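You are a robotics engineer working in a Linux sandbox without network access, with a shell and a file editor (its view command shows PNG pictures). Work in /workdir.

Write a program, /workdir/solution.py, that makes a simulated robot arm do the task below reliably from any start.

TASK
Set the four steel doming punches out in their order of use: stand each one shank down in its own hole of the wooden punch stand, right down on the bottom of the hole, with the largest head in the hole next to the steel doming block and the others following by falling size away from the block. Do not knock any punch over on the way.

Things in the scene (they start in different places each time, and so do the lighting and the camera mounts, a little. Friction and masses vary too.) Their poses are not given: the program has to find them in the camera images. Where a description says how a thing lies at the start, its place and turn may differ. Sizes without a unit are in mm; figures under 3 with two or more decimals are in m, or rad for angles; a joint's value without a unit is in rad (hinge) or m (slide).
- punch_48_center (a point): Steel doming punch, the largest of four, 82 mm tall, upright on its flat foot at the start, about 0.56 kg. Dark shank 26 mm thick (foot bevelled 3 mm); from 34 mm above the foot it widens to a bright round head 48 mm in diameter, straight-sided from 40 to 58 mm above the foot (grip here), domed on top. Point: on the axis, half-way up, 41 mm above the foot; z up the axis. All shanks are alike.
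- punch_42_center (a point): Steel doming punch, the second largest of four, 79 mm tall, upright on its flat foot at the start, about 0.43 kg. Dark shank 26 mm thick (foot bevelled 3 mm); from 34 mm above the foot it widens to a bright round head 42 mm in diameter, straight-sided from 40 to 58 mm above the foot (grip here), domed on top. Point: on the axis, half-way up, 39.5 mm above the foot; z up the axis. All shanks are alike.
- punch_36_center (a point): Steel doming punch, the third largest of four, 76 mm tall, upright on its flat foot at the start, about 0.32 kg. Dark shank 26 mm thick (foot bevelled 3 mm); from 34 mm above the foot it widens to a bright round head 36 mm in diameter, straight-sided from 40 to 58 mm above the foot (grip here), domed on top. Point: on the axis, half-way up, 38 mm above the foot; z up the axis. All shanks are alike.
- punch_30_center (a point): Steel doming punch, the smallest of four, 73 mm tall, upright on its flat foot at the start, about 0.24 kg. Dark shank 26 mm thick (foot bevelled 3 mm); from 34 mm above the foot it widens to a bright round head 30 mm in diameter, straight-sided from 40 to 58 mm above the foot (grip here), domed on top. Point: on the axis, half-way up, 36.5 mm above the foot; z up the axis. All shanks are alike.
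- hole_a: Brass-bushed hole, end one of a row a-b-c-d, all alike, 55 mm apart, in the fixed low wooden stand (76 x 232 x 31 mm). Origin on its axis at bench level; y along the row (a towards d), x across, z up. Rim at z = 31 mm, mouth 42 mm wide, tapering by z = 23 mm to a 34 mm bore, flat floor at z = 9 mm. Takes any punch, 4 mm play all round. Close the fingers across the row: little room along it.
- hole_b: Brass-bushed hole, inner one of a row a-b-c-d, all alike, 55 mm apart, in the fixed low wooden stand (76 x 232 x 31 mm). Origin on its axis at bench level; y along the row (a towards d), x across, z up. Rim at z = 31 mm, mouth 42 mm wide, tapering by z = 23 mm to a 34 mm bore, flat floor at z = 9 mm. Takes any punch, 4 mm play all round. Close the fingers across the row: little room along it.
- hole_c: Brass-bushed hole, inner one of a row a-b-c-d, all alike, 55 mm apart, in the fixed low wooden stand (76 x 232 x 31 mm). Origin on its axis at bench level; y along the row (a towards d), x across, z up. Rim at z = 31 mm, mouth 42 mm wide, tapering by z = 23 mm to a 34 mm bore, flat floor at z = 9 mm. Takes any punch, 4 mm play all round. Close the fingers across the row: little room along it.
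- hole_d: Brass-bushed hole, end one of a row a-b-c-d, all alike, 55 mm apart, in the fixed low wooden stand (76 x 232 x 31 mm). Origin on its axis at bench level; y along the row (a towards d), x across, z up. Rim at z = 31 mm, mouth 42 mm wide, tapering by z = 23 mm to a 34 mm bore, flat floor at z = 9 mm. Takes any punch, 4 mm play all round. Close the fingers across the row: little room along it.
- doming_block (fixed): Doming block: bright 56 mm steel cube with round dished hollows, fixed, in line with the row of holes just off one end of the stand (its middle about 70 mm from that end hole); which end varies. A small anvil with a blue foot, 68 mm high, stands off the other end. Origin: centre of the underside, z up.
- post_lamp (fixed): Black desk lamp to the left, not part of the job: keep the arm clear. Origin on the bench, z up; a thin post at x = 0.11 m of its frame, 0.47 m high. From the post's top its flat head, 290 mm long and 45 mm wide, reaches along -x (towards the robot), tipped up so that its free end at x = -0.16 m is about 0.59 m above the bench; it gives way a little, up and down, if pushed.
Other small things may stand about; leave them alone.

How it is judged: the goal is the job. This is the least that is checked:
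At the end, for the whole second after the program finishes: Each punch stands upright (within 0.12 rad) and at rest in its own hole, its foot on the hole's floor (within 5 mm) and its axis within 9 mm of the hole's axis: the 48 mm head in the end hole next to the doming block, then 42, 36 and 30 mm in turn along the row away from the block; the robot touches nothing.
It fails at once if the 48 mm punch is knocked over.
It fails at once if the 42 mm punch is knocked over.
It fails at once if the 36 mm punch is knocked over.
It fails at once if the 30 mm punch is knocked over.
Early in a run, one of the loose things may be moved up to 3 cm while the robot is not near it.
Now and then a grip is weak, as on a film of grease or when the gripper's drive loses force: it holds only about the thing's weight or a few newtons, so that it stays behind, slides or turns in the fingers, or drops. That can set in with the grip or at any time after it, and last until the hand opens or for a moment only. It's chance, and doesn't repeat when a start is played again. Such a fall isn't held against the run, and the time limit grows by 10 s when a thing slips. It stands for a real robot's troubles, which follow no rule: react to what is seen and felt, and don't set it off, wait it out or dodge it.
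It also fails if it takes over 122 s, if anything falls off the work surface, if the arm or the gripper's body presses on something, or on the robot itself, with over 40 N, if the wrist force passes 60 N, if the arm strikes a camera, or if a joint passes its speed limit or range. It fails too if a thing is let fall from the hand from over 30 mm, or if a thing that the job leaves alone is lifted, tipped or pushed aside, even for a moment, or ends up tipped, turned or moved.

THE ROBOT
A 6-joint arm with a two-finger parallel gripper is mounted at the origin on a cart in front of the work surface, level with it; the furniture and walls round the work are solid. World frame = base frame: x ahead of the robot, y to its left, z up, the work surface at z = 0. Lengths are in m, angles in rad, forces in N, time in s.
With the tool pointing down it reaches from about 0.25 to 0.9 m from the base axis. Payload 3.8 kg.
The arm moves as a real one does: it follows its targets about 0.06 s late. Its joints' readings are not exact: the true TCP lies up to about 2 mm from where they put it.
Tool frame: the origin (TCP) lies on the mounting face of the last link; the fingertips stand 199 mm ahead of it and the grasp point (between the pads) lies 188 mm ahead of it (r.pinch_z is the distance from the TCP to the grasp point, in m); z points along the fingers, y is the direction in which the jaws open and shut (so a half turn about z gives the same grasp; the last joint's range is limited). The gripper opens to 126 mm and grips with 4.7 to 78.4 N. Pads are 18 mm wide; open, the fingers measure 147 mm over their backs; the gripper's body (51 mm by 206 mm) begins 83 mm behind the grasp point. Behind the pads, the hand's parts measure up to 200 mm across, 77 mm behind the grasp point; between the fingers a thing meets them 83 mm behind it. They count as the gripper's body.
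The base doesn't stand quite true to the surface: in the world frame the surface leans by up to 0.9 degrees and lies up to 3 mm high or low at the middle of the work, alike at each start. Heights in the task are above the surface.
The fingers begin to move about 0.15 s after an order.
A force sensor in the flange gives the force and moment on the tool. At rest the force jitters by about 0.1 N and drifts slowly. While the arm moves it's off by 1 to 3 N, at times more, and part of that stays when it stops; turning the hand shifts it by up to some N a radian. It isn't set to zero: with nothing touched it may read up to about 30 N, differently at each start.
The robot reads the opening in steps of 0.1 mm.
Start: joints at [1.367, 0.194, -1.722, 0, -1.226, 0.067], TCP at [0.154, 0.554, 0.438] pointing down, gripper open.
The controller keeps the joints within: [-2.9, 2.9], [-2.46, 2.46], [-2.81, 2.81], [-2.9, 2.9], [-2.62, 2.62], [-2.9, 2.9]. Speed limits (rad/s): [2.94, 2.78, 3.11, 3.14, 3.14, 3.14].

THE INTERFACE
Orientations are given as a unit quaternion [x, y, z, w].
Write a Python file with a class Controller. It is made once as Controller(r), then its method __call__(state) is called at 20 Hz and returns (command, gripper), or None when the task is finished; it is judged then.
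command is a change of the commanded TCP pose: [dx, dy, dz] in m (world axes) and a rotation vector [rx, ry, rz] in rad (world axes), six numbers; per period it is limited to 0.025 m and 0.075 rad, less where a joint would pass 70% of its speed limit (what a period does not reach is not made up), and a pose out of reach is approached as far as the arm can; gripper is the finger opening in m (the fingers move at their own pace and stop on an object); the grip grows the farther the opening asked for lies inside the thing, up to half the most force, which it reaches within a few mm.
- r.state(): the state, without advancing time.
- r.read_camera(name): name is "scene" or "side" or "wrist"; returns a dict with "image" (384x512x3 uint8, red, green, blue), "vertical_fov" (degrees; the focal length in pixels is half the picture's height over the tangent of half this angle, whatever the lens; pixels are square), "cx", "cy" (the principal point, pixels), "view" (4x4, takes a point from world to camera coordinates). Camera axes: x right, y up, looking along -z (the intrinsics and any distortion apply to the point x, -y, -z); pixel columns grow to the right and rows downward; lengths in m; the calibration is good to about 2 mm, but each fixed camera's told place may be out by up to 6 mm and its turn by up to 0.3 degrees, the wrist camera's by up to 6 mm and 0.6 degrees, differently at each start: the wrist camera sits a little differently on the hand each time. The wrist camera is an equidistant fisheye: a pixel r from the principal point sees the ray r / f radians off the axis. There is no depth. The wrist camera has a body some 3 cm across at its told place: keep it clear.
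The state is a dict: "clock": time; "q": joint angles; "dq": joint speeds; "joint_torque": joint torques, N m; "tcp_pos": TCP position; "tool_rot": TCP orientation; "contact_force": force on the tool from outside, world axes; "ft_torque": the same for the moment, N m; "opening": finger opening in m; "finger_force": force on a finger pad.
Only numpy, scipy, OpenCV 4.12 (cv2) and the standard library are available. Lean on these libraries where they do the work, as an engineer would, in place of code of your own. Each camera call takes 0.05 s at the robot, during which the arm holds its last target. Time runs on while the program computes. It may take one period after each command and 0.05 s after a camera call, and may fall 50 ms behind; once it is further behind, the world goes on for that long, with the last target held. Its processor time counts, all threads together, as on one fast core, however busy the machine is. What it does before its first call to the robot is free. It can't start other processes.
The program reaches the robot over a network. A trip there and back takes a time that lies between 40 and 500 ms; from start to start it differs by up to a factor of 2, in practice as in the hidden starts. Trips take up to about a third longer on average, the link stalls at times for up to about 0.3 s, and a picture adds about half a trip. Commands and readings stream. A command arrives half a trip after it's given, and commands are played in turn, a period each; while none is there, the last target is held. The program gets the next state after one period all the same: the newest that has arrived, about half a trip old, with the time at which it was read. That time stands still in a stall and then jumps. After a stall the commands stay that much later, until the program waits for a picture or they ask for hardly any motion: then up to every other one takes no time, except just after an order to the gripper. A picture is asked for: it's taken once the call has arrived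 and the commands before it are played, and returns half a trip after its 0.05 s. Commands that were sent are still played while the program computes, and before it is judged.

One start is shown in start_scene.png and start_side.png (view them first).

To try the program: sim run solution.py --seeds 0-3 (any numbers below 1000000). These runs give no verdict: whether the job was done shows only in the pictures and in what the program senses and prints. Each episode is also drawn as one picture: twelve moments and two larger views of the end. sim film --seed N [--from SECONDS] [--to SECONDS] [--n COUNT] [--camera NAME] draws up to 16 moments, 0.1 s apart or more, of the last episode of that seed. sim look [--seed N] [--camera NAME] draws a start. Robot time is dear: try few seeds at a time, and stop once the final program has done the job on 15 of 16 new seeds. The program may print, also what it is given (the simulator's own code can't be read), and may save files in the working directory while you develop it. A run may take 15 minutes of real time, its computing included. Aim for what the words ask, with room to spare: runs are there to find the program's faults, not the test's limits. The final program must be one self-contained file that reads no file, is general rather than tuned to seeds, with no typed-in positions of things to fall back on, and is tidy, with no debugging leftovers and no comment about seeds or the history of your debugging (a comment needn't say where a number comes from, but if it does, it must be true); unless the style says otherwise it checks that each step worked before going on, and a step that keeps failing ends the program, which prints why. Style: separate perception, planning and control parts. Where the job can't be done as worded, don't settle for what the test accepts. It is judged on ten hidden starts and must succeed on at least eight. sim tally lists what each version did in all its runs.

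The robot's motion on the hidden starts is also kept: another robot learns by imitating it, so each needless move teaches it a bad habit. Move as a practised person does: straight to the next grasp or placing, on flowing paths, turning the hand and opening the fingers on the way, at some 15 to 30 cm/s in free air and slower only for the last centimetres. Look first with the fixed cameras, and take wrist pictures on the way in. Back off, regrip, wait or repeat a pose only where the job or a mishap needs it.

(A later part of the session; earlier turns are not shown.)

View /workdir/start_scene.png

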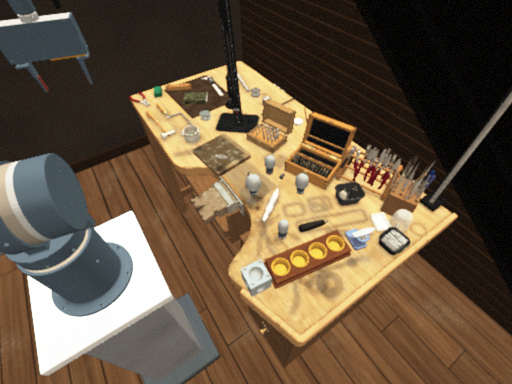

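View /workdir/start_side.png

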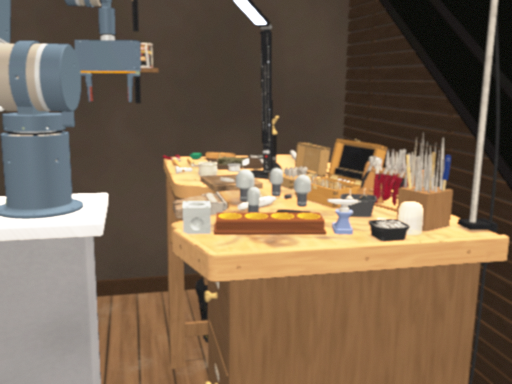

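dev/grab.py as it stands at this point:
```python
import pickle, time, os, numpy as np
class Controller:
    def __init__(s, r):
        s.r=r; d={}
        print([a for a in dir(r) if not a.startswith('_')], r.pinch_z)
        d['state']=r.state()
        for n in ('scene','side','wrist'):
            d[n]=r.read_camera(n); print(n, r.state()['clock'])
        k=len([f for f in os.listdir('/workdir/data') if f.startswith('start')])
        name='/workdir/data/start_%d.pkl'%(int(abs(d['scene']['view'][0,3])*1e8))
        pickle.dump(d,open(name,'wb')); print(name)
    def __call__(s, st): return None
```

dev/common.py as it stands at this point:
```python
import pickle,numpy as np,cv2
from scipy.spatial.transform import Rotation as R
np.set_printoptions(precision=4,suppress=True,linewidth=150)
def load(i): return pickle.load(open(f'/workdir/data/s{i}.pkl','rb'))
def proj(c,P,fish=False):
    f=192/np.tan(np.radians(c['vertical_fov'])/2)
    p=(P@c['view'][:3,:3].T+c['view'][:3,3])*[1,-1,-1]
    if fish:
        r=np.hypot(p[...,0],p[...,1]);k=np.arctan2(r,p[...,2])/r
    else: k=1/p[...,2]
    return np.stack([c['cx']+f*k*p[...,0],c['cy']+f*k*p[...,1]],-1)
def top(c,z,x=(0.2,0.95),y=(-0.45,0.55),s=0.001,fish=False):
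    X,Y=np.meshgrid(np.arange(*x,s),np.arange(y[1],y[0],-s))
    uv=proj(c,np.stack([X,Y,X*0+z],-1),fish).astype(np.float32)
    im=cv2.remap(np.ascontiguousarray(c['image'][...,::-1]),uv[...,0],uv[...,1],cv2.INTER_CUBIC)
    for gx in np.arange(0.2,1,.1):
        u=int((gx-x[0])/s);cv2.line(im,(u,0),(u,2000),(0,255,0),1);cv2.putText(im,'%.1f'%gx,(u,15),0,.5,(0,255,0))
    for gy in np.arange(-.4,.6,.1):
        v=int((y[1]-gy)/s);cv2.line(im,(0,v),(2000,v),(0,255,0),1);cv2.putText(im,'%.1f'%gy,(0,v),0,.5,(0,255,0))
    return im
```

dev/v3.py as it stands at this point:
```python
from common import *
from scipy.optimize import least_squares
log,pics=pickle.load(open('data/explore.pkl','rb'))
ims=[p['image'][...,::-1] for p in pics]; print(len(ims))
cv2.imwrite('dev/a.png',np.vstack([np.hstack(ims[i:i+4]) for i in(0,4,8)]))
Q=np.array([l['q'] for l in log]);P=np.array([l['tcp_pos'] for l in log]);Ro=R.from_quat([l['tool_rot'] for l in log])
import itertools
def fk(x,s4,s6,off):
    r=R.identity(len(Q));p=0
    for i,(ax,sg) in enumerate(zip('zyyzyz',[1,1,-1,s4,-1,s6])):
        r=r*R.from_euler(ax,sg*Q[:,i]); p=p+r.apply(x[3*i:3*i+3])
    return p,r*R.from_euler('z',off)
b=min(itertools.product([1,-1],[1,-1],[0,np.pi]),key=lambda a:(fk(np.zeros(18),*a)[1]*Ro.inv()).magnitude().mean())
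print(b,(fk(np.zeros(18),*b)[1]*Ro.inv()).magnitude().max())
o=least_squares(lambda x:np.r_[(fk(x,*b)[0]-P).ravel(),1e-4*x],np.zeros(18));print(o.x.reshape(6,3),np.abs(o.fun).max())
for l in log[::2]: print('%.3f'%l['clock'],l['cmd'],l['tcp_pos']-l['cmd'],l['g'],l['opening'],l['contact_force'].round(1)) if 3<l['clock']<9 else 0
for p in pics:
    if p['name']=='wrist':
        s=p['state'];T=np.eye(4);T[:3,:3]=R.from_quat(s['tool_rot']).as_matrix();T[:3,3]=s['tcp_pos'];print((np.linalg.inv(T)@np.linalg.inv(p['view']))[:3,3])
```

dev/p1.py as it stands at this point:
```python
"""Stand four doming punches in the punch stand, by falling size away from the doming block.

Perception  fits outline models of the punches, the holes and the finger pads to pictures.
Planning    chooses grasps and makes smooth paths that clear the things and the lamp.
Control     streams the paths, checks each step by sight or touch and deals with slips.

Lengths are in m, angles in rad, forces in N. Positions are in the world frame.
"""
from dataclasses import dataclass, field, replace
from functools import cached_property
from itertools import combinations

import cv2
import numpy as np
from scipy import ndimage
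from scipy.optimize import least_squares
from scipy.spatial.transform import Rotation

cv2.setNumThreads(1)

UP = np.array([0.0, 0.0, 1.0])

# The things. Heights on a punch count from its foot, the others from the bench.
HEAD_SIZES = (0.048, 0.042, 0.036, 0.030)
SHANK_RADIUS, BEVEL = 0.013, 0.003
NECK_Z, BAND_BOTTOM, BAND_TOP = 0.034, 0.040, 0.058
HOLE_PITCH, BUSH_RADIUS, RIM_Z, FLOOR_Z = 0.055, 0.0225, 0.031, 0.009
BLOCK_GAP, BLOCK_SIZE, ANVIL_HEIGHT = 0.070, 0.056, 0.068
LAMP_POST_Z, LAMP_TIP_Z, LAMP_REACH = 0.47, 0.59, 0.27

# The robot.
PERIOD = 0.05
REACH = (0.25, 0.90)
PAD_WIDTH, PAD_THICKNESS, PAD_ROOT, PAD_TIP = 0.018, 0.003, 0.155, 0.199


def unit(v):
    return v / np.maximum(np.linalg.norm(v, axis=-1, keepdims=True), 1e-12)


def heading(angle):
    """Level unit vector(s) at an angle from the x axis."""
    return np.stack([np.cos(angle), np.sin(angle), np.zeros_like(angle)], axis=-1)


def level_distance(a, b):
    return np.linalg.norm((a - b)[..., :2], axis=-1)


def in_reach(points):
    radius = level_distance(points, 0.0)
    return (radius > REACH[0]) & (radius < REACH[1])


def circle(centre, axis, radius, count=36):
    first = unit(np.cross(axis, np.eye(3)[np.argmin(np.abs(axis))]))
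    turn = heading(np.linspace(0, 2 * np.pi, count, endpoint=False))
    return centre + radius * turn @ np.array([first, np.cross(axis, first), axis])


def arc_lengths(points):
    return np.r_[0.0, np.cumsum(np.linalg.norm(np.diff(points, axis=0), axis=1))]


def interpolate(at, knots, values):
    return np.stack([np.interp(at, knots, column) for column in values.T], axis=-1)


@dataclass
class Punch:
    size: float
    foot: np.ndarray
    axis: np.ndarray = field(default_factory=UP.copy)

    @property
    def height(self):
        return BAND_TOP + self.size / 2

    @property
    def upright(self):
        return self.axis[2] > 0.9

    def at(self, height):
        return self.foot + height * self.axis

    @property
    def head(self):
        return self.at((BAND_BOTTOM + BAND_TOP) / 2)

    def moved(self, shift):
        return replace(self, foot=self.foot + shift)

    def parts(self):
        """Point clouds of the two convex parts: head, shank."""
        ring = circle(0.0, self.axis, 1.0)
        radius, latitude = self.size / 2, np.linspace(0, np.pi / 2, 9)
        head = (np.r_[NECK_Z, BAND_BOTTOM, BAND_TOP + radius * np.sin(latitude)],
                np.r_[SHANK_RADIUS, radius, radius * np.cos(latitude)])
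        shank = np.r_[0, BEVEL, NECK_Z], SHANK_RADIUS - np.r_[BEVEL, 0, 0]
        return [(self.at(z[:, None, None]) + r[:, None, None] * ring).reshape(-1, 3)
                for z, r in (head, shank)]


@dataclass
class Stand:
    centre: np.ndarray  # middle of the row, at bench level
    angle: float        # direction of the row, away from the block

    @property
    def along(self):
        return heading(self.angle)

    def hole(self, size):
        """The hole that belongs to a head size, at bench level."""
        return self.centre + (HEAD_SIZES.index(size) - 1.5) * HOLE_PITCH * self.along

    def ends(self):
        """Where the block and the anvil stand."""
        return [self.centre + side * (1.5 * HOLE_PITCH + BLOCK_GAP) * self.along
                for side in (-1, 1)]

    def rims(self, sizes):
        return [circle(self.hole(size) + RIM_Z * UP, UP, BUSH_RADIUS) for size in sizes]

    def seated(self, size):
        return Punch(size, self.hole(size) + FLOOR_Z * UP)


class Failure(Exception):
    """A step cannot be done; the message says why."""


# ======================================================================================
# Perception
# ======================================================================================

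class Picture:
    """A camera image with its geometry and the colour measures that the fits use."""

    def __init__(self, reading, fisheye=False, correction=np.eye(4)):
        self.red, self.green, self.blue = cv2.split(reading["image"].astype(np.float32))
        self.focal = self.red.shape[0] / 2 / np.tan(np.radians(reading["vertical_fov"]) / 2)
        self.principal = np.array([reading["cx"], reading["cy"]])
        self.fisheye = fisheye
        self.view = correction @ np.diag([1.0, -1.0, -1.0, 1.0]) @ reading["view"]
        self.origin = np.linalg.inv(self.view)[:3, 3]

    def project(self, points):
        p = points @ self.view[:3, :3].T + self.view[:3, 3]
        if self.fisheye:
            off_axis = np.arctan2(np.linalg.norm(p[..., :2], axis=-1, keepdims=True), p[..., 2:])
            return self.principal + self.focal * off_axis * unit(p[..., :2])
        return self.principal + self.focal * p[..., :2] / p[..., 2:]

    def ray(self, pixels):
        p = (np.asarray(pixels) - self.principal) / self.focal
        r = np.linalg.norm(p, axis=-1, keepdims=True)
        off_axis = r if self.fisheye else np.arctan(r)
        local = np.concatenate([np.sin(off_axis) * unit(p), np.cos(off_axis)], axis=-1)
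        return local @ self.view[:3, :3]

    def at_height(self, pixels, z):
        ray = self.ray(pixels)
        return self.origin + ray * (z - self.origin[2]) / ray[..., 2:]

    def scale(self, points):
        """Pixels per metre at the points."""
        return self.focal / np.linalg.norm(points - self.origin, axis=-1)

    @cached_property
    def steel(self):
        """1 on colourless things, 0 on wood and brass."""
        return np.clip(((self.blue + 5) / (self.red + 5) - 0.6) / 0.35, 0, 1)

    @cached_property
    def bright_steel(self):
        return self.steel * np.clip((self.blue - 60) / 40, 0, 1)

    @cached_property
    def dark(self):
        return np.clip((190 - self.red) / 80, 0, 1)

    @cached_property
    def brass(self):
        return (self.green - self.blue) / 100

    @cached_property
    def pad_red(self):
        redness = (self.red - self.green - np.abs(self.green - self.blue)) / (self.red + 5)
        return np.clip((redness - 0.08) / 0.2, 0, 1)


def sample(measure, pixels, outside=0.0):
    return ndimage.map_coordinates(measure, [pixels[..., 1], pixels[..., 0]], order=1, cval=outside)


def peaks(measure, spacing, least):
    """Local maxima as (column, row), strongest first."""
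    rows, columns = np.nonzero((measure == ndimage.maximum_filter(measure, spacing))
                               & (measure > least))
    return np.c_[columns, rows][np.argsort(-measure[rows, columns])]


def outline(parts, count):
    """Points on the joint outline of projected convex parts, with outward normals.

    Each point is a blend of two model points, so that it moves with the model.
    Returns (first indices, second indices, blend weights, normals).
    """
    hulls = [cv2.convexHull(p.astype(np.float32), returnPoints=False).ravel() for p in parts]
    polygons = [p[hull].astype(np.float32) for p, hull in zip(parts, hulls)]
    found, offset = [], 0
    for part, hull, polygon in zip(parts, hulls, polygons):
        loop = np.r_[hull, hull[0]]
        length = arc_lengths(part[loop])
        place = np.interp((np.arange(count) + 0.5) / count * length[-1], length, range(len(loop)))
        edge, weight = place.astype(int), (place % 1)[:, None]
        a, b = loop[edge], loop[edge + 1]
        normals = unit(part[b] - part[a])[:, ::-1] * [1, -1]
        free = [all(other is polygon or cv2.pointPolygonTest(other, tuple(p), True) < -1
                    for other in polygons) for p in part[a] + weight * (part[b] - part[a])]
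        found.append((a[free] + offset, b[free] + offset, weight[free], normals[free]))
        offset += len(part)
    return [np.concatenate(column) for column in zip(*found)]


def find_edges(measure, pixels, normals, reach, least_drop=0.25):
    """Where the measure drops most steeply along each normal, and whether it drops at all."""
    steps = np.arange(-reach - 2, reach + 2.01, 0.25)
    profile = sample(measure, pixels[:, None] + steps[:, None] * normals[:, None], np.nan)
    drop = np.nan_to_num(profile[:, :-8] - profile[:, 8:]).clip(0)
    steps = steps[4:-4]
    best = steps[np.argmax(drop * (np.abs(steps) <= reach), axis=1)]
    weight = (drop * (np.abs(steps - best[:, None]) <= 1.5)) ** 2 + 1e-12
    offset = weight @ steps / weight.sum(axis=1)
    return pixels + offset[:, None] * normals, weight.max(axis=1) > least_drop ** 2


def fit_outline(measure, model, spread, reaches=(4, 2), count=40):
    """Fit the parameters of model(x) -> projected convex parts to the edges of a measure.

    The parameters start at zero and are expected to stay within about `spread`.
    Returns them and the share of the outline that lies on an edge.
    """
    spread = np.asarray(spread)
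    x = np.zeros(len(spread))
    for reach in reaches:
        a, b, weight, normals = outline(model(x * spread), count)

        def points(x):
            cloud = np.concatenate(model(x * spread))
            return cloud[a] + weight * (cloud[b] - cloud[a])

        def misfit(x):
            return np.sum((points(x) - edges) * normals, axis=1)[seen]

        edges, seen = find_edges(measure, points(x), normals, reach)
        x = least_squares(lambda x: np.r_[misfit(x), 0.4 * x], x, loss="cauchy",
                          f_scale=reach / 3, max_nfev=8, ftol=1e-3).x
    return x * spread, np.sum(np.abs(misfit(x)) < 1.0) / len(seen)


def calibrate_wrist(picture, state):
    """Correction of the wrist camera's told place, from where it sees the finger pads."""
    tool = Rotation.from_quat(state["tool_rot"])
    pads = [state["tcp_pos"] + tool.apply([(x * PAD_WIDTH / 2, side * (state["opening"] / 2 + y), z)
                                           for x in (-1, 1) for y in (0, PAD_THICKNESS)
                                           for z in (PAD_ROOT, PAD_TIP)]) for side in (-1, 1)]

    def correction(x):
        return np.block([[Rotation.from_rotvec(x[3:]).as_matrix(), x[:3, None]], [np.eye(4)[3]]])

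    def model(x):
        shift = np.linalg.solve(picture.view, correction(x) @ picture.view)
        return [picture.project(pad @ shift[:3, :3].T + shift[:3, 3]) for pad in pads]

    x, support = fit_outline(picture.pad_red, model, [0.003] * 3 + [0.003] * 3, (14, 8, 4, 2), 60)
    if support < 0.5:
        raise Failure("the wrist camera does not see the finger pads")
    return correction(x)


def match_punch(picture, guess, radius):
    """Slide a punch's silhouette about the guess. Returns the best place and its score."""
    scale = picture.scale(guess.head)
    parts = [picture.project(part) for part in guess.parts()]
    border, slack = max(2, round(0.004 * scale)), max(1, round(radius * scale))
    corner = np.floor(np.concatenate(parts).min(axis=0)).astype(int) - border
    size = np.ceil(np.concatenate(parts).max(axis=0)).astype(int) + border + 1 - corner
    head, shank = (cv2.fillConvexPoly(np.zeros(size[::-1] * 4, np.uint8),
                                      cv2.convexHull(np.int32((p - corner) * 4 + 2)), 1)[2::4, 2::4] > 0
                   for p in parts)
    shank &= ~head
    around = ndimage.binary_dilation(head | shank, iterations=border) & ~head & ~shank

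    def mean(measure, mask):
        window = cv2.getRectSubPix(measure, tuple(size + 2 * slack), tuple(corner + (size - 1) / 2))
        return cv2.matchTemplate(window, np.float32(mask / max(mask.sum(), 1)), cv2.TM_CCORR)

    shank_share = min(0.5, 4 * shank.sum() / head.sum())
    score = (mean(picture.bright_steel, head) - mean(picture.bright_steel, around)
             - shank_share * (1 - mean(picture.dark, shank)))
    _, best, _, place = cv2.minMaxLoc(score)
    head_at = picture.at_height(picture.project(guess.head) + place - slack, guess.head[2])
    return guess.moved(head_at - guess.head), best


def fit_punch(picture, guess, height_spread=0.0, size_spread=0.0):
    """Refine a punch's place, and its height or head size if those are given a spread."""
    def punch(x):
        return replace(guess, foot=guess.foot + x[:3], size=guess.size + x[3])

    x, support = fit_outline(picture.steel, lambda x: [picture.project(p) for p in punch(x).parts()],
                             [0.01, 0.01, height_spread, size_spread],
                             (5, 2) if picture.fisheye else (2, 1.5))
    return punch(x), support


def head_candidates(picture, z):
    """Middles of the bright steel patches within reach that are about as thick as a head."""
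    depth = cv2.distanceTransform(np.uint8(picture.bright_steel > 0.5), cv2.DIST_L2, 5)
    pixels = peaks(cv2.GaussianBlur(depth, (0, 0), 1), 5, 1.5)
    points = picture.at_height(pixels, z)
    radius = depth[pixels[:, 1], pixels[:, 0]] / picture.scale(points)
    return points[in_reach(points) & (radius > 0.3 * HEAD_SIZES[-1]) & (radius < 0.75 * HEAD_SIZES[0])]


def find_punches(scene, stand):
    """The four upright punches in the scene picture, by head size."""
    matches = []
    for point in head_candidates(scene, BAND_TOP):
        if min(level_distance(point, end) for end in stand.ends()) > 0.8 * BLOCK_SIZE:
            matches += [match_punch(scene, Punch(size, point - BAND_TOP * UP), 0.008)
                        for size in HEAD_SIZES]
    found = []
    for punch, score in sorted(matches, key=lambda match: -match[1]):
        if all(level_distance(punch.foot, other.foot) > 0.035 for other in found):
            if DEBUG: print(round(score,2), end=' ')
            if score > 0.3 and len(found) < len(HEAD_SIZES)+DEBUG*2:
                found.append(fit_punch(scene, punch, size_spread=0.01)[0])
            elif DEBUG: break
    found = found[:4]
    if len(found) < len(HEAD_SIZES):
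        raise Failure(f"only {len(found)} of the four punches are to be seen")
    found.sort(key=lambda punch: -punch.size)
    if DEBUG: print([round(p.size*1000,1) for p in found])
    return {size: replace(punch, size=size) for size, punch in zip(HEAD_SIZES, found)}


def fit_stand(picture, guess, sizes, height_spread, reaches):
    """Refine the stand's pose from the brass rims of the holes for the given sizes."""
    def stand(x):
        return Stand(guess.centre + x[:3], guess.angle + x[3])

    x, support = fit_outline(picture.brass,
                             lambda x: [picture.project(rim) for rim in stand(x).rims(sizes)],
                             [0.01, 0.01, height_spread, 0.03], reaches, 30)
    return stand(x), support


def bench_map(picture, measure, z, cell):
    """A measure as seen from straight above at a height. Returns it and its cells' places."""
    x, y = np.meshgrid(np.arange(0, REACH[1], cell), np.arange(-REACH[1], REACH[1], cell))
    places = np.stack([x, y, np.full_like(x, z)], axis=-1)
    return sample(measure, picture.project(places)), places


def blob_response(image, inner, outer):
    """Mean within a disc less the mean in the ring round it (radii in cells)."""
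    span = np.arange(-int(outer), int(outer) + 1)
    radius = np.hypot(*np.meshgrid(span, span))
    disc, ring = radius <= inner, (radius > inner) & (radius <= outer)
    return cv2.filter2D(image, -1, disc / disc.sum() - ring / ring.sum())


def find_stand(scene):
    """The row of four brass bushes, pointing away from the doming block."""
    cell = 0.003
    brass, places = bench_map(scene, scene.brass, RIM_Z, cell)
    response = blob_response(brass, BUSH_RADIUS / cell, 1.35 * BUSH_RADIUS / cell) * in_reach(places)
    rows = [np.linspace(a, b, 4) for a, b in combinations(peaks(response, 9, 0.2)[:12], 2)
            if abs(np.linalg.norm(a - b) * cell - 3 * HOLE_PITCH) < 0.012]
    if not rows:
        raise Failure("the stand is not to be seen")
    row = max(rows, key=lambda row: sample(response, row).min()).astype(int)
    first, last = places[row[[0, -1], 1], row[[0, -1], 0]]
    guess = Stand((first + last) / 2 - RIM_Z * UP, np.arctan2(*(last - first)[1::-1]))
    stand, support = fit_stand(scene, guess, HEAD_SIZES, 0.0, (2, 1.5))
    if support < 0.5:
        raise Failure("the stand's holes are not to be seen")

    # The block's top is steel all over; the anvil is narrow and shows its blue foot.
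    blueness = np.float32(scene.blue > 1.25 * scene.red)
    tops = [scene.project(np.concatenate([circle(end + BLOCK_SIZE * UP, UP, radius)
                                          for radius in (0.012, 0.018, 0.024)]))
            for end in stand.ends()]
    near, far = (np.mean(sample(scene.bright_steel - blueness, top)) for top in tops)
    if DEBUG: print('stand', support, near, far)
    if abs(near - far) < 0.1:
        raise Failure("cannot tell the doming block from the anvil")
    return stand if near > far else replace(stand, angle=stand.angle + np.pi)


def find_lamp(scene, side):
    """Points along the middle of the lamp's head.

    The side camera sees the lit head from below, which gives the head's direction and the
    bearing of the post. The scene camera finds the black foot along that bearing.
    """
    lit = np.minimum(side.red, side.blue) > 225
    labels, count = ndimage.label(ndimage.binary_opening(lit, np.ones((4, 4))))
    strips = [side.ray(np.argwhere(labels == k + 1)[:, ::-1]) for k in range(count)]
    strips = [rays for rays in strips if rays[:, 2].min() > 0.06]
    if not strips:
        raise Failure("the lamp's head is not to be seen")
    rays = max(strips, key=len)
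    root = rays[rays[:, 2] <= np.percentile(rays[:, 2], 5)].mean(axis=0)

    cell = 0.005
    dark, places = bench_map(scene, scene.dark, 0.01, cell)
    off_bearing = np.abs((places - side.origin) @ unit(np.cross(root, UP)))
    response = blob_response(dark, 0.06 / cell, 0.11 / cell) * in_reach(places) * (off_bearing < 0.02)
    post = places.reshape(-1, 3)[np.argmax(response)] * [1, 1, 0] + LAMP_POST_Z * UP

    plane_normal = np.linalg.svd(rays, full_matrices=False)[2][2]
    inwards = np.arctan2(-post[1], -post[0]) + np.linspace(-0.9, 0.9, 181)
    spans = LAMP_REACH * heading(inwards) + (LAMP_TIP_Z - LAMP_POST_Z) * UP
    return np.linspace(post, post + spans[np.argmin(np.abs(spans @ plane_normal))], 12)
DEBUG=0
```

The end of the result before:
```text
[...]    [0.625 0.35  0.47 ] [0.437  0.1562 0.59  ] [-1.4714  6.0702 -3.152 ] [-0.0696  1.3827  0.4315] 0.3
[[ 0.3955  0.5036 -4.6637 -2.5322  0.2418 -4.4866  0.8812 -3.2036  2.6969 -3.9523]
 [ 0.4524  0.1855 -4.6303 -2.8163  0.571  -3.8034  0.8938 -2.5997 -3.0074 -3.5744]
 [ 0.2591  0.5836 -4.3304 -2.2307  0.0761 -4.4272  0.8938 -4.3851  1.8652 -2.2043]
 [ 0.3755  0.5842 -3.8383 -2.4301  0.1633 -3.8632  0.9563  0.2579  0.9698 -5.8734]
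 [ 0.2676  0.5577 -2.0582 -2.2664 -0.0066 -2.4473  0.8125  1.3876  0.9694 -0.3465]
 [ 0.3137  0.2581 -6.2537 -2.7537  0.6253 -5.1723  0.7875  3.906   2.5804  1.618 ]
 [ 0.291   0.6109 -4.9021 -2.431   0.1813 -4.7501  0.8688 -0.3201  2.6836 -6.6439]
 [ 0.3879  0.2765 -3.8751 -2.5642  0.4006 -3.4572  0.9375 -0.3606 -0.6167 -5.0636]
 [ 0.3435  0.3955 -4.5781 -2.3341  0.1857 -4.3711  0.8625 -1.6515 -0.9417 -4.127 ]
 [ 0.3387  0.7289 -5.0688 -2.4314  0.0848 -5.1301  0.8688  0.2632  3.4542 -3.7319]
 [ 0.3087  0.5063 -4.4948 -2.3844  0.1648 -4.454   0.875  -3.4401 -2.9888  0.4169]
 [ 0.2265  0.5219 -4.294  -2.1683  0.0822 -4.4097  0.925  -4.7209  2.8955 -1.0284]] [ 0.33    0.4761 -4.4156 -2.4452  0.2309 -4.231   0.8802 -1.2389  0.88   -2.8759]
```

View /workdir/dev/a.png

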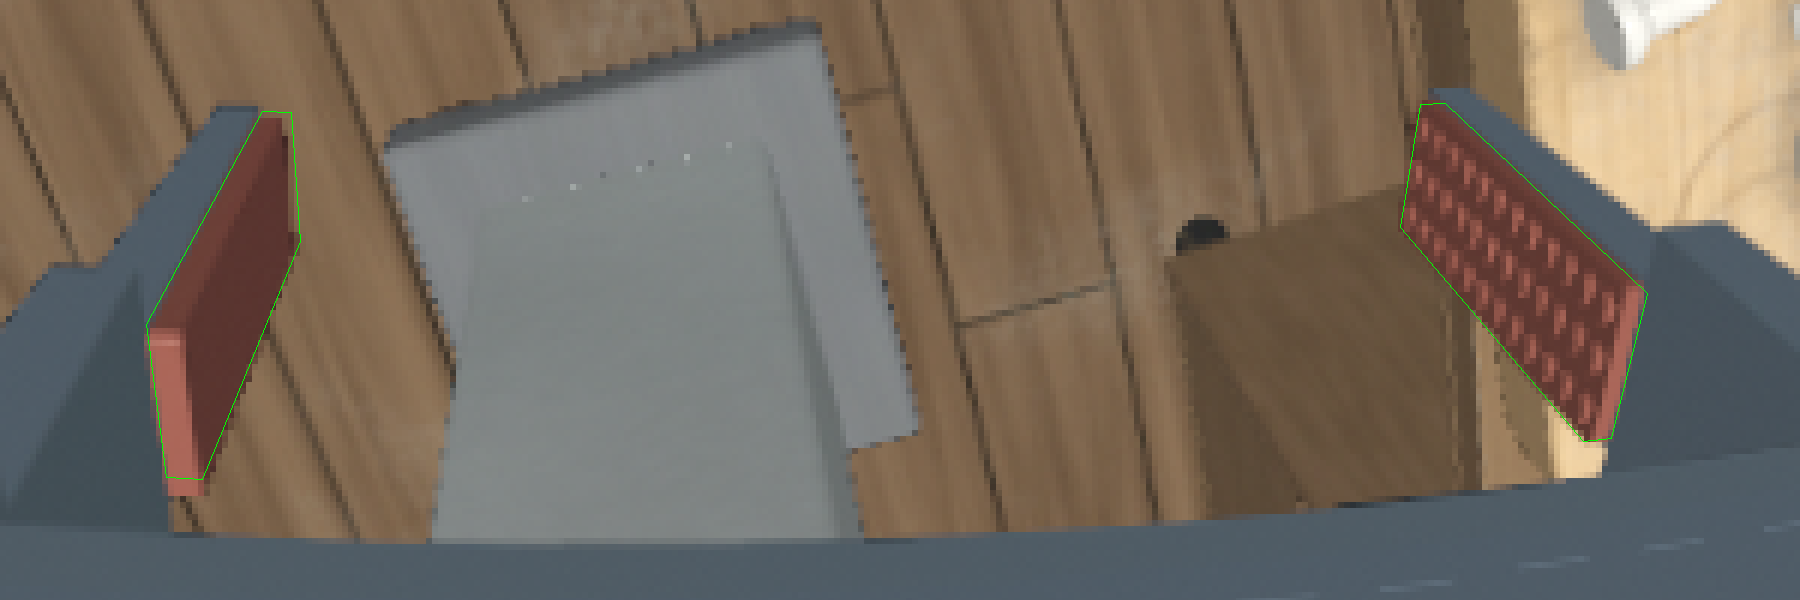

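```bash
cd /workdir; sed -i "s#name='/workdir/data/start_%d.pkl'.*#name='/workdir/data/start_%d.pkl'%(int(abs(d['scene']['view'][0,3])*1e8))#; /dir(r)/d; s/; print(n, r.state().*//" dev/grab.py; sim run dev/grab.py --seeds 12-39 | grep -o '/workdir.*pkl' | (i=12; while read f; do mv $f data/s$i.pkl; i=$((i+1)); done); ls data | wc -l
cat > dev/t2.py <<'E'
from common import *
from p1 import *
log,pics=pickle.load(open('data/explore.pkl','rb'))
N=40
obs=[(i,load(i)['wrist'],load(i)['state']['opening']) for i in range(N)]+[(1,pics[k],pics[k]['state']['opening']) for k in(2,4,7,8,9,10)]
d=load(0);T=np.eye(4);T[:3,:3]=R.from_quat(d['state']['tool_rot']).as_matrix();T[:3,3]=d['state']['tcp_pos'];V=d['wrist']['view']@T
P=[Picture(dict(c,view=V),True) for _,c,_ in obs]
V0=P[0].view.copy()
def model(k,g,x):
    C=np.eye(4);C[:3,:3]=R.from_rotvec(x[3:]).as_matrix();C[:3,3]=x[:3];P[k].view=C@V0
    return [P[k].project(np.array([(a*w/2,sd*(obs[k][2]/2+y),z) for a in(-1,1) for y in(g[4],g[5]) for w,z in((g[0],g[1]),(g[2],g[3]))])) for sd in(-1,1)]
g=np.array([.017,.152,.014,.198,0,.003]);X=np.zeros((N,6))
for i in range(N): X[i]=fit_outline(P[i].pad_red,lambda x:model(i,g,x),[.003]*6,(14,8,4,2),60)[0]
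for it in range(3):
    E=[]
    for k,(i,_,_) in enumerate(obs):
        m=model(k,g,X[i]);a,b,w,n=outline(m,60);c=np.concatenate(m);e,s=find_edges(P[k].pad_red,c[a]+w*(c[b]-c[a]),n,2);E.append((a,b,w,n,e,s))
    def res(v):
        g=v[:6];X=v[6:].reshape(N,6);r=[]
        for k,(a,b,w,n,e,s) in enumerate(E):
            c=np.concatenate(model(k,g,X[obs[k][0]]));r.append(((c[a]+w*(c[b]-c[a])-e)*n).sum(1)[s])
        r=np.concatenate(r);res.r=r
        return np.r_[r/(1+(r/.7)**2)**.25,(X/.003*[.8,.8,.8,1.2,1.2,1.2]).ravel()]
    o=least_squares(res,np.r_[g,X.ravel()],x_scale=1e-3,max_nfev=6);g=o.x[:6];X=o.x[6:].reshape(N,6);print(g*1e3,res.r.std(),X.mean(0)*1e3,X.std(0)*1e3)
print(X[:12]*1e3)
im=cv2.resize(obs[0][1]['image'][...,::-1],None,fx=6,fy=6,interpolation=cv2.INTER_NEAREST)
for p in model(0,g,X[0]): cv2.polylines(im,[cv2.convexHull(np.int32(p*6+3))],True,(0,255,0))
sc=[Picture(load(i)['scene']) for i in (3,7,10)]
cv2.imwrite('dev/a.png',np.vstack([im[1250:1850,900:2700],np.hstack([cv2.resize(np.dstack([s.steel,s.bright_steel,s.dark*s.steel])[60:360,130:430]*255,None,fx=2,fy=2) for s in sc])]))
E
python3 dev/t2.py
```

View /workdir/dev/a.png

```text
41
[ 15.8148 146.7581  15.6949 194.908    0.04     3.029 ] 0.37705847087949745 [ 0.4234  0.6694  0.1766 -0.1547  0.438  -0.5966] [2.2727 2.7175 2.5512 0.4208 1.0138 2.3309]
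[ 15.7753 146.7397  15.8504 194.9359   0.0532   3.0403] 0.3782416486408086 [ 0.4222  0.6915  0.1825 -0.0781  0.4869 -0.5352] [2.2674 2.7117 2.5446 0.4209 1.047  2.3215]
[ 15.7764 146.7156  15.8467 194.9155   0.0442   3.0298] 0.37620411334600606 [ 0.4199  0.6836  0.1804 -0.0748  0.4749 -0.5572] [2.2668 2.7116 2.5421 0.4247 1.0385 2.33  ]
[[ 2.5314  3.3645 -0.0689 -0.3453 -1.2623 -3.9391]
 [-3.9083  2.5429  0.3265 -0.3244  2.1451 -4.9406]
 [ 1.3318  4.001   2.2492 -0.0178  1.6798  2.2398]
 [ 0.7737  0.2878 -1.8691 -0.3535 -0.2946 -1.9574]
 [ 0.7047 -2.6825  4.7188 -0.3982  0.3289 -2.7092]
 [ 1.8803 -4.7761  1.9947 -0.0238  1.3903  1.8005]
 [ 2.3941  1.2092 -3.5287 -0.4363 -0.0417 -2.8937]
 [-1.0087  0.3806 -1.165  -0.8472  0.6739 -3.1366]
 [-1.5373  1.7042 -0.5041 -0.3436  1.5337  3.1655]
 [ 2.9946  0.2996 -1.2086  0.7256  1.0875 -0.6469]
 [-3.0763  2.4097  4.329  -0.0241 -0.9762 -2.2948]
 [ 2.3023  3.9239  3.3821 -0.0987  2.2771  1.5577]]
[ WARN:0@17.863] global loadsave.cpp:1063 imwrite_ Unsupported depth image for selected encoder is fallbacked to CV_8U.
```

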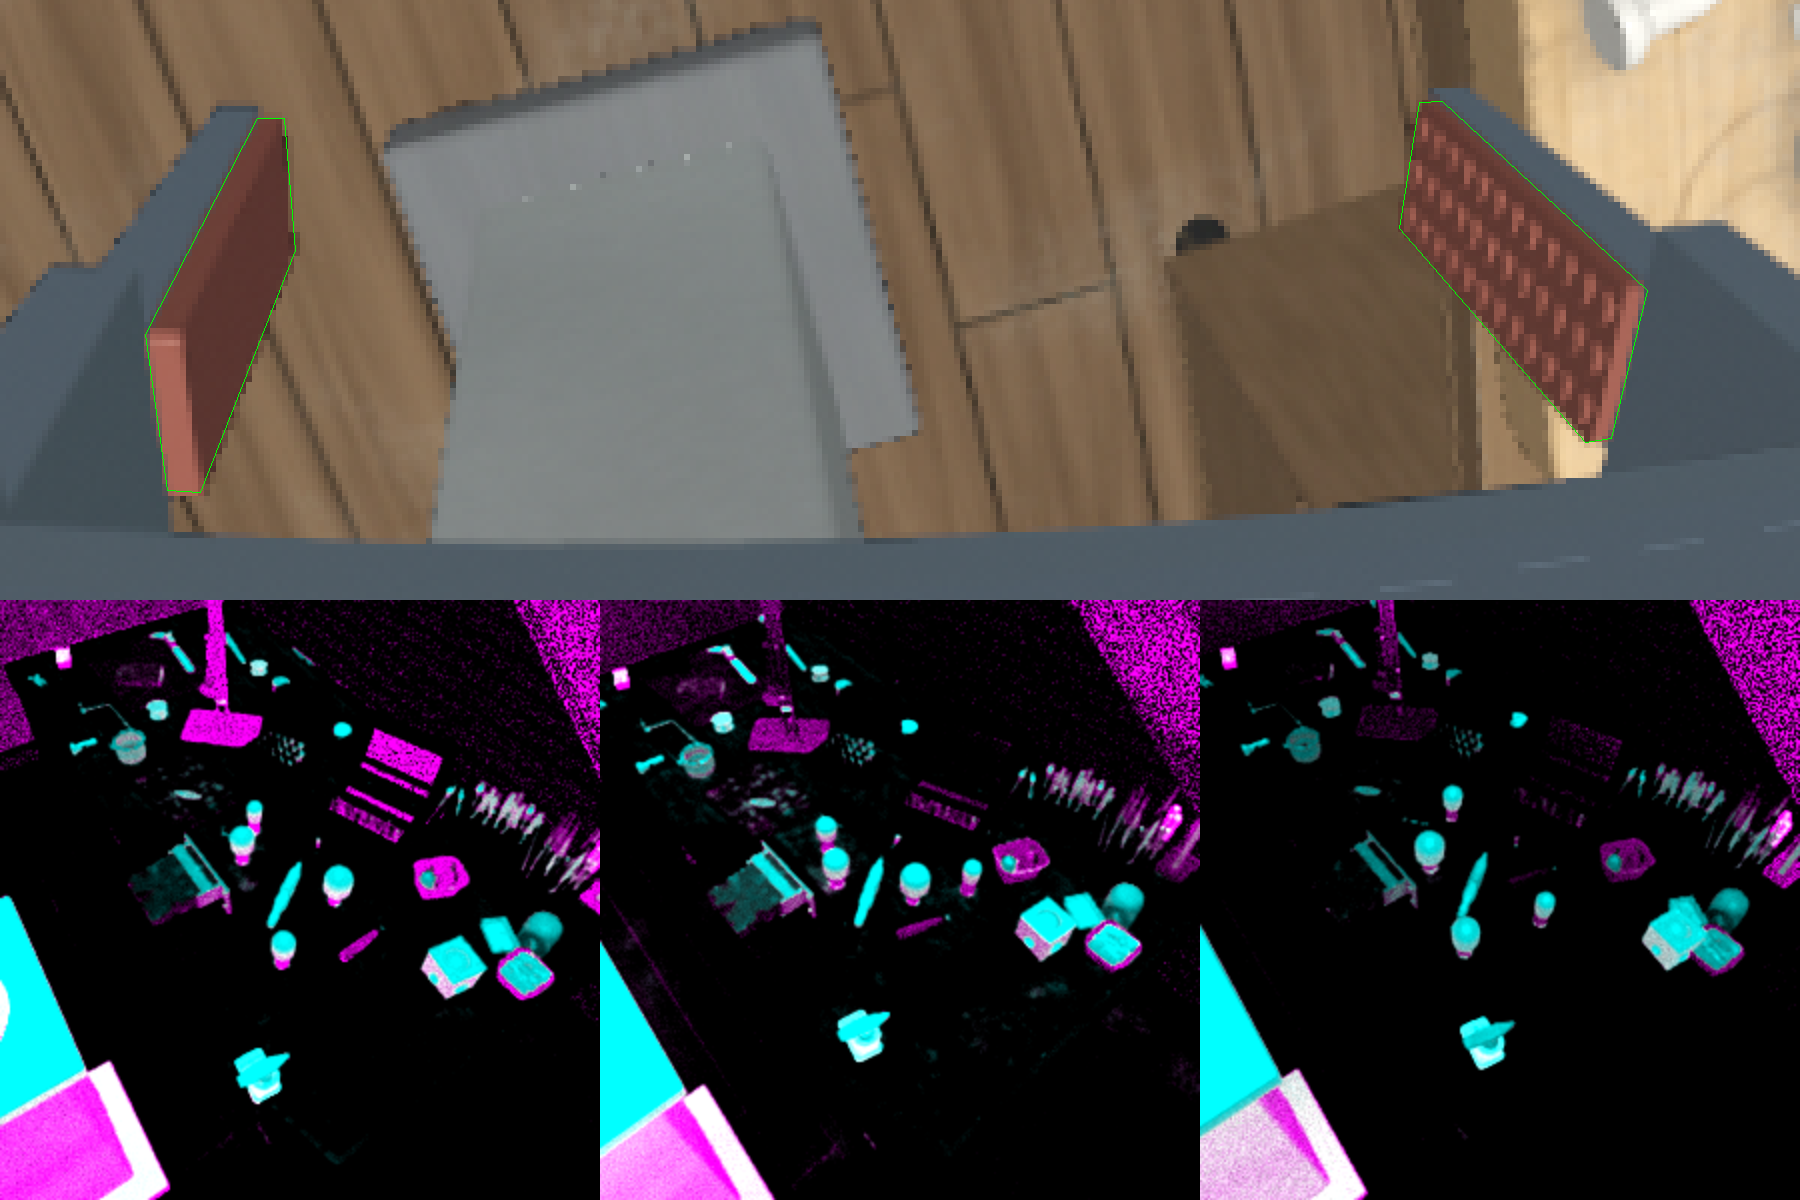

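```bash
cd /workdir; python3 - <<'E'
s=open('dev/p1.py').read()
s=s.replace("0.018, 0.003, 0.155, 0.199","0.0158, 0.003, 0.1467, 0.1949")
s=s.replace("- 0.6) / 0.35","- 0.55) / 0.38")
s=s.replace("""    shank_share = min(0.5, 4 * shank.sum() / head.sum())
    score = (mean(picture.bright_steel, head) - mean(picture.bright_steel, around)
""","""    shank_share = min(0.5, 4 * shank.sum() / head.sum())
    score = (mean(picture.bright_steel, head) - mean(picture.steel, around)
""")
open('dev/p1.py','w').write(s)
E
cat > dev/t3.py <<'E'
from common import *
from p1 import *
T=[];F=[];ims=[]
for i in range(40):
    d=load(i);scene=Picture(d['scene']);side=Picture(d['side']);stand=find_stand(scene);m=[]
    for point in head_candidates(scene, BAND_TOP):
        if min(level_distance(point, end) for end in stand.ends()) > 0.8 * BLOCK_SIZE:
            m += [match_punch(scene, Punch(size, point - BAND_TOP * UP), 0.008) for size in HEAD_SIZES]
    f=[];t=[]
    for p,s in sorted(m,key=lambda a:-a[1]):
        if s>.15 and all(level_distance(p.foot,o.foot)>.035 for o in f):
            f.append(p);q,su=fit_punch(scene,p,size_spread=.01)
            s2=match_punch(side,q,.012)[1]
            fill=sample(cv2.dilate(cv2.blur(side.bright_steel,(5,9)),np.ones((7,7))),side.project(q.at(.056)[None]))[0]
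            row=[i,*q.foot[:2],q.size*1e3,s,su,s2,fill]
            (t if .38<q.foot[0]<.68 and -.24<q.foot[1]<.14 and len(t)<4 else F).append(row)
    T+=t;t=np.array(t);print(i,np.sort(t[:,3]).round(1),t[:,4].round(2),min(np.linalg.norm(a[1:3]-b[1:3]) for a,b in combinations(t,2)).round(3),min(abs(np.cross(stand.along,np.r_[a[1:3],0]-stand.centre)[2]) for a in t).round(3),stand.centre[:2],round(stand.angle,2))
T=np.array(T);F=np.array(F);print(T[np.argsort(T[:,4])[:12]]);print(F[np.argsort(-F[:,4])[:12]])
k=lambda A:A[:,4]+.5*A[:,5]+.5*A[:,7]
print(T[np.argsort(k(T))[:5]],np.sort(k(T))[:5]);print(F[np.argsort(-k(F))[:5]],-np.sort(-k(F))[:5])
im=top(load(1)['scene'],0)
for r in T: cv2.circle(im,(int((r[1]-.2)*1e3),int((.55-r[2])*1e3)),3,(255,0,0),-1)
for r in F: cv2.circle(im,(int((r[1]-.2)*1e3),int((.55-r[2])*1e3)),2,(0,0,255),-1)
cv2.imwrite('dev/a.png',im)
E
python3 dev/t3.py
```

View /workdir/dev/a.png

```text
0 [28.3 35.6 39.7 46.2] [0.73 0.72 0.67 0.65] 0.091 0.104 [ 0.5014 -0.3146] 3.06
1 [25.5 32.5 39.  46.3] [0.71 0.66 0.65 0.64] 0.117 0.082 [ 0.5037 -0.274 ] 3.13
2 [26.7 33.3 40.9 45.3] [0.77 0.65 0.65 0.63] 0.07 0.127 [ 0.4859 -0.3001] 2.96
3 [26.6 33.2 39.9 43.8] [0.76 0.76 0.62 0.41] 0.07 0.132 [ 0.4818 -0.3065] 3.07
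4 [28.8 34.2 39.7 46.5] [0.61 0.61 0.53 0.49] 0.084 0.099 [ 0.5207 -0.2944] 2.96
5 [28.3 33.9 39.4 46.5] [0.7  0.59 0.58 0.42] 0.107 0.101 [ 0.517 -0.281] -0.13
6 [28.9 34.2 41.9 46.5] [0.75 0.74 0.68 0.68] 0.101 0.123 [ 0.5084 -0.2955] -0.14
7 [27.7 34.  41.6 45. ] [0.66 0.58 0.52 0.43] 0.078 0.126 [ 0.5061 -0.277 ] 2.99
8 [27.1 34.3 39.7 47. ] [0.66 0.6  0.54 0.52] 0.076 0.119 [ 0.4975 -0.2769] -0.03
9 [28.5 34.5 41.9 46.5] [0.73 0.7  0.68 0.64] 0.08 0.142 [ 0.5177 -0.302 ] -0.03
10 [26.4 32.3 39.6 46.9] [0.7  0.68 0.61 0.6 ] 0.121 0.122 [ 0.527  -0.3004] 2.97
11 [28.  32.1 38.5 46.4] [0.81 0.77 0.76 0.75] 0.112 0.088 [ 0.5094 -0.2768] 3.14
12 [28.8 33.9 40.9 45.7] [0.69 0.66 0.63 0.54] 0.071 0.116 [ 0.4878 -0.2771] 2.98
13 [29.3 35.  41.3 47.8] [0.77 0.7  0.67 0.66] 0.09 0.082 [ 0.5188 -0.2755] 3.0
14 [26.6 33.7 38.4 45.2] [0.72 0.65 0.65 0.57] 0.076 0.087 [ 0.5173 -0.2931] -0.01
15 [29.  34.2 42.5 46.1] [0.72 0.71 0.65 0.57] 0.111 0.089 [ 0.5069 -0.2834] -0.2
16 [28.5 33.7 39.5 46.3] [0.63 0.59 0.56 0.41] 0.077 0.116 [ 0.5041 -0.2961] 3.02
17 [26.3 35.3 39.  45.6] [0.65 0.61 0.6  0.52] 0.107 0.099 [ 0.5211 -0.3072] -0.12
18 [26.3 31.6 37.9 44.2] [0.69 0.68 0.67 0.61] 0.071 0.108 [ 0.5165 -0.3038] -0.17
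19 [28.3 32.7 38.9 46.4] [0.72 0.7  0.66 0.62] 0.102 0.11 [ 0.4927 -0.2748] -0.18
20 [28.7 36.8 41.1 47.7] [0.72 0.68 0.66 0.63] 0.091 0.069 [ 0.4907 -0.2965] -0.09
21 [30.  33.8 40.6 46.4] [0.77 0.72 0.71 0.61] 0.145 0.097 [ 0.5175 -0.2903] -0.18
22 [28.5 33.9 41.1 46.6] [0.59 0.57 0.55 0.54] 0.118 0.093 [ 0.4868 -0.3066] -0.07
23 [26.9 31.4 39.6 44.9] [0.68 0.66 0.65 0.57] 0.08 0.138 [ 0.5092 -0.2884] 2.96
24 [28.1 35.8 40.4 46.7] [0.74 0.61 0.52 0.49] 0.075 0.091 [ 0.4922 -0.2961] 3.05
25 [29.2 32.9 39.9 46.1] [0.69 0.62 0.51 0.44] 0.075 0.157 [ 0.5103 -0.3192] -0.14
26 [28.6 34.5 41.8 46.7] [0.78 0.76 0.69 0.66] 0.097 0.099 [ 0.5112 -0.2892] 3.07
27 [28.6 33.2 42.  46. ] [0.78 0.73 0.69 0.69] 0.114 0.133 [ 0.5112 -0.2973] 3.02
28 [28.4 35.9 39.5 46. ] [0.71 0.64 0.63 0.58] 0.097 0.079 [ 0.5141 -0.2689] 2.96
29 [28.1 36.  40.9 46.1] [0.71 0.68 0.68 0.67] 0.115 0.118 [ 0.4847 -0.2957] 3.0
30 [28.5 34.1 40.1 46.6] [0.72 0.71 0.7  0.63] 0.079 0.089 [ 0.4913 -0.293 ] -0.07
31 [28.5 33.7 42.2 45.7] [0.51 0.5  0.48 0.36] 0.164 0.087 [ 0.5217 -0.3103] 3.05
32 [28.9 34.  39.9 47.1] [0.75 0.74 0.62 0.49] 0.077 0.097 [ 0.4828 -0.2927] -0.13
33 [28.4 33.3 41.4 45.7] [0.76 0.74 0.68 0.62] 0.152 0.093 [ 0.4974 -0.2935] 3.0
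34 [27.8 33.9 39.8 46.9] [0.55 0.49 0.48 0.46] 0.096 0.091 [ 0.4805 -0.2767] -0.05
35 [27.  34.9 39.5 44.6] [0.65 0.59 0.56 0.48] 0.069 0.177 [ 0.4911 -0.3102] 3.01
36 [29.2 34.9 40.5 47.7] [0.65 0.62 0.59 0.55] 0.082 0.097 [ 0.483 -0.296] 3.03
37 [28.  34.8 40.1 45.4] [0.66 0.62 0.59 0.55] 0.121 0.106 [ 0.5152 -0.2885] 3.09
38 [28.7 34.3 39.5 45.9] [0.63 0.62 0.52 0.45] 0.073 0.111 [ 0.4972 -0.3093] -0.06
39 [30.2 34.9 42.  46.9] [0.67 0.62 0.59 0.57] 0.125 0.089 [ 0.5067 -0.2942] -0.13
[[31.      0.5843 -0.1837 28.5287  0.3584  0.9773  0.4891  0.992 ]
 [16.      0.6249  0.0938 46.3136  0.41    0.78    0.2525  1.    ]
 [ 3.      0.5522  0.0669 26.6381  0.4103  0.8182  0.4453  1.    ]
 [ 5.      0.5005  0.0328 28.3269  0.4213  1.      0.4202  0.9992]
 [ 7.      0.5238  0.0416 34.0261  0.4337  0.7755  0.1387  1.    ]
 [25.      0.5967  0.0833 39.888   0.4381  0.8039 -0.0085  1.    ]
 [38.      0.5854  0.0708 39.513   0.4544  0.8367  0.1838  1.    ]
 [34.      0.5495 -0.1379 27.7578  0.4643  0.9535  0.3245  0.9726]
 [35.      0.4873 -0.0381 34.8622  0.4786  1.      0.383   1.    ]
 [34.      0.6282 -0.1934 33.8896  0.4811  0.9167  0.5308  0.9902]
 [31.      0.4775 -0.0384 42.2486  0.483   0.8776  0.3313  0.9999]
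 [34.      0.5102  0.0081 46.9019  0.4908  0.9796  0.3571  0.9886]]
[[12.      0.669   0.5261 22.7558  0.4355  0.2979 -0.3026  0.5155]
 [27.      0.6719  0.5395 21.3739  0.4334  0.3191 -0.554   0.3852]
 [28.      0.6676  0.5387 23.7211  0.4269  0.3191 -0.233   0.3579]
 [37.      0.673   0.5225 22.4159  0.426   0.3191 -0.2505  0.5807]
 [33.      0.6725  0.5285 23.1776  0.4223  0.2766 -0.1439  0.5637]
 [18.      0.6773  0.536  19.0535  0.422   0.3696 -0.1241  0.6783]
 [21.      0.6793  0.5475 25.213   0.4136  0.2917 -0.2393  0.5094]
 [29.      0.6802  0.5269 21.1824  0.4128  0.3191 -0.1313  0.5631]
 [30.      0.6752  0.5305 24.4948  0.4116  0.3125 -0.194   0.556 ]
 [ 2.      0.6705  0.5459 20.8251  0.4113  0.2979 -0.342   0.7414]
 [14.      0.6721  0.5476 20.9795  0.4094  0.3191 -0.2096  0.4791]
 [ 3.      0.6687  0.5299 23.1058  0.4048  0.3191 -0.265   0.3033]]
[[16.      0.6249  0.0938 46.3136  0.41    0.78    0.2525  1.    ]
 [ 3.      0.5522  0.0669 26.6381  0.4103  0.8182  0.4453  1.    ]
 [ 7.      0.5238  0.0416 34.0261  0.4337  0.7755  0.1387  1.    ]
 [25.      0.5967  0.0833 39.888   0.4381  0.8039 -0.0085  1.    ]
 [31.      0.5843 -0.1837 28.5287  0.3584  0.9773  0.4891  0.992 ]] [1.3    1.3194 1.3215 1.3401 1.3431]
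[[36.      0.1615 -0.3344 29.7508  0.3959  0.4706  0.1591  1.    ]
 [38.      0.165  -0.3172 31.7279  0.389   0.4839  0.0337  1.    ]
 [ 2.      0.1641 -0.3296 30.3036  0.3726  0.5161  0.126   1.    ]
 [21.      0.1649 -0.3237 28.2775  0.3944  0.4688  0.049   1.    ]
 [21.      0.164  -0.2032 35.0346  0.3595  0.5278 -0.0999  1.    ]] [1.1312 1.1309 1.1307 1.1288 1.1233]
```

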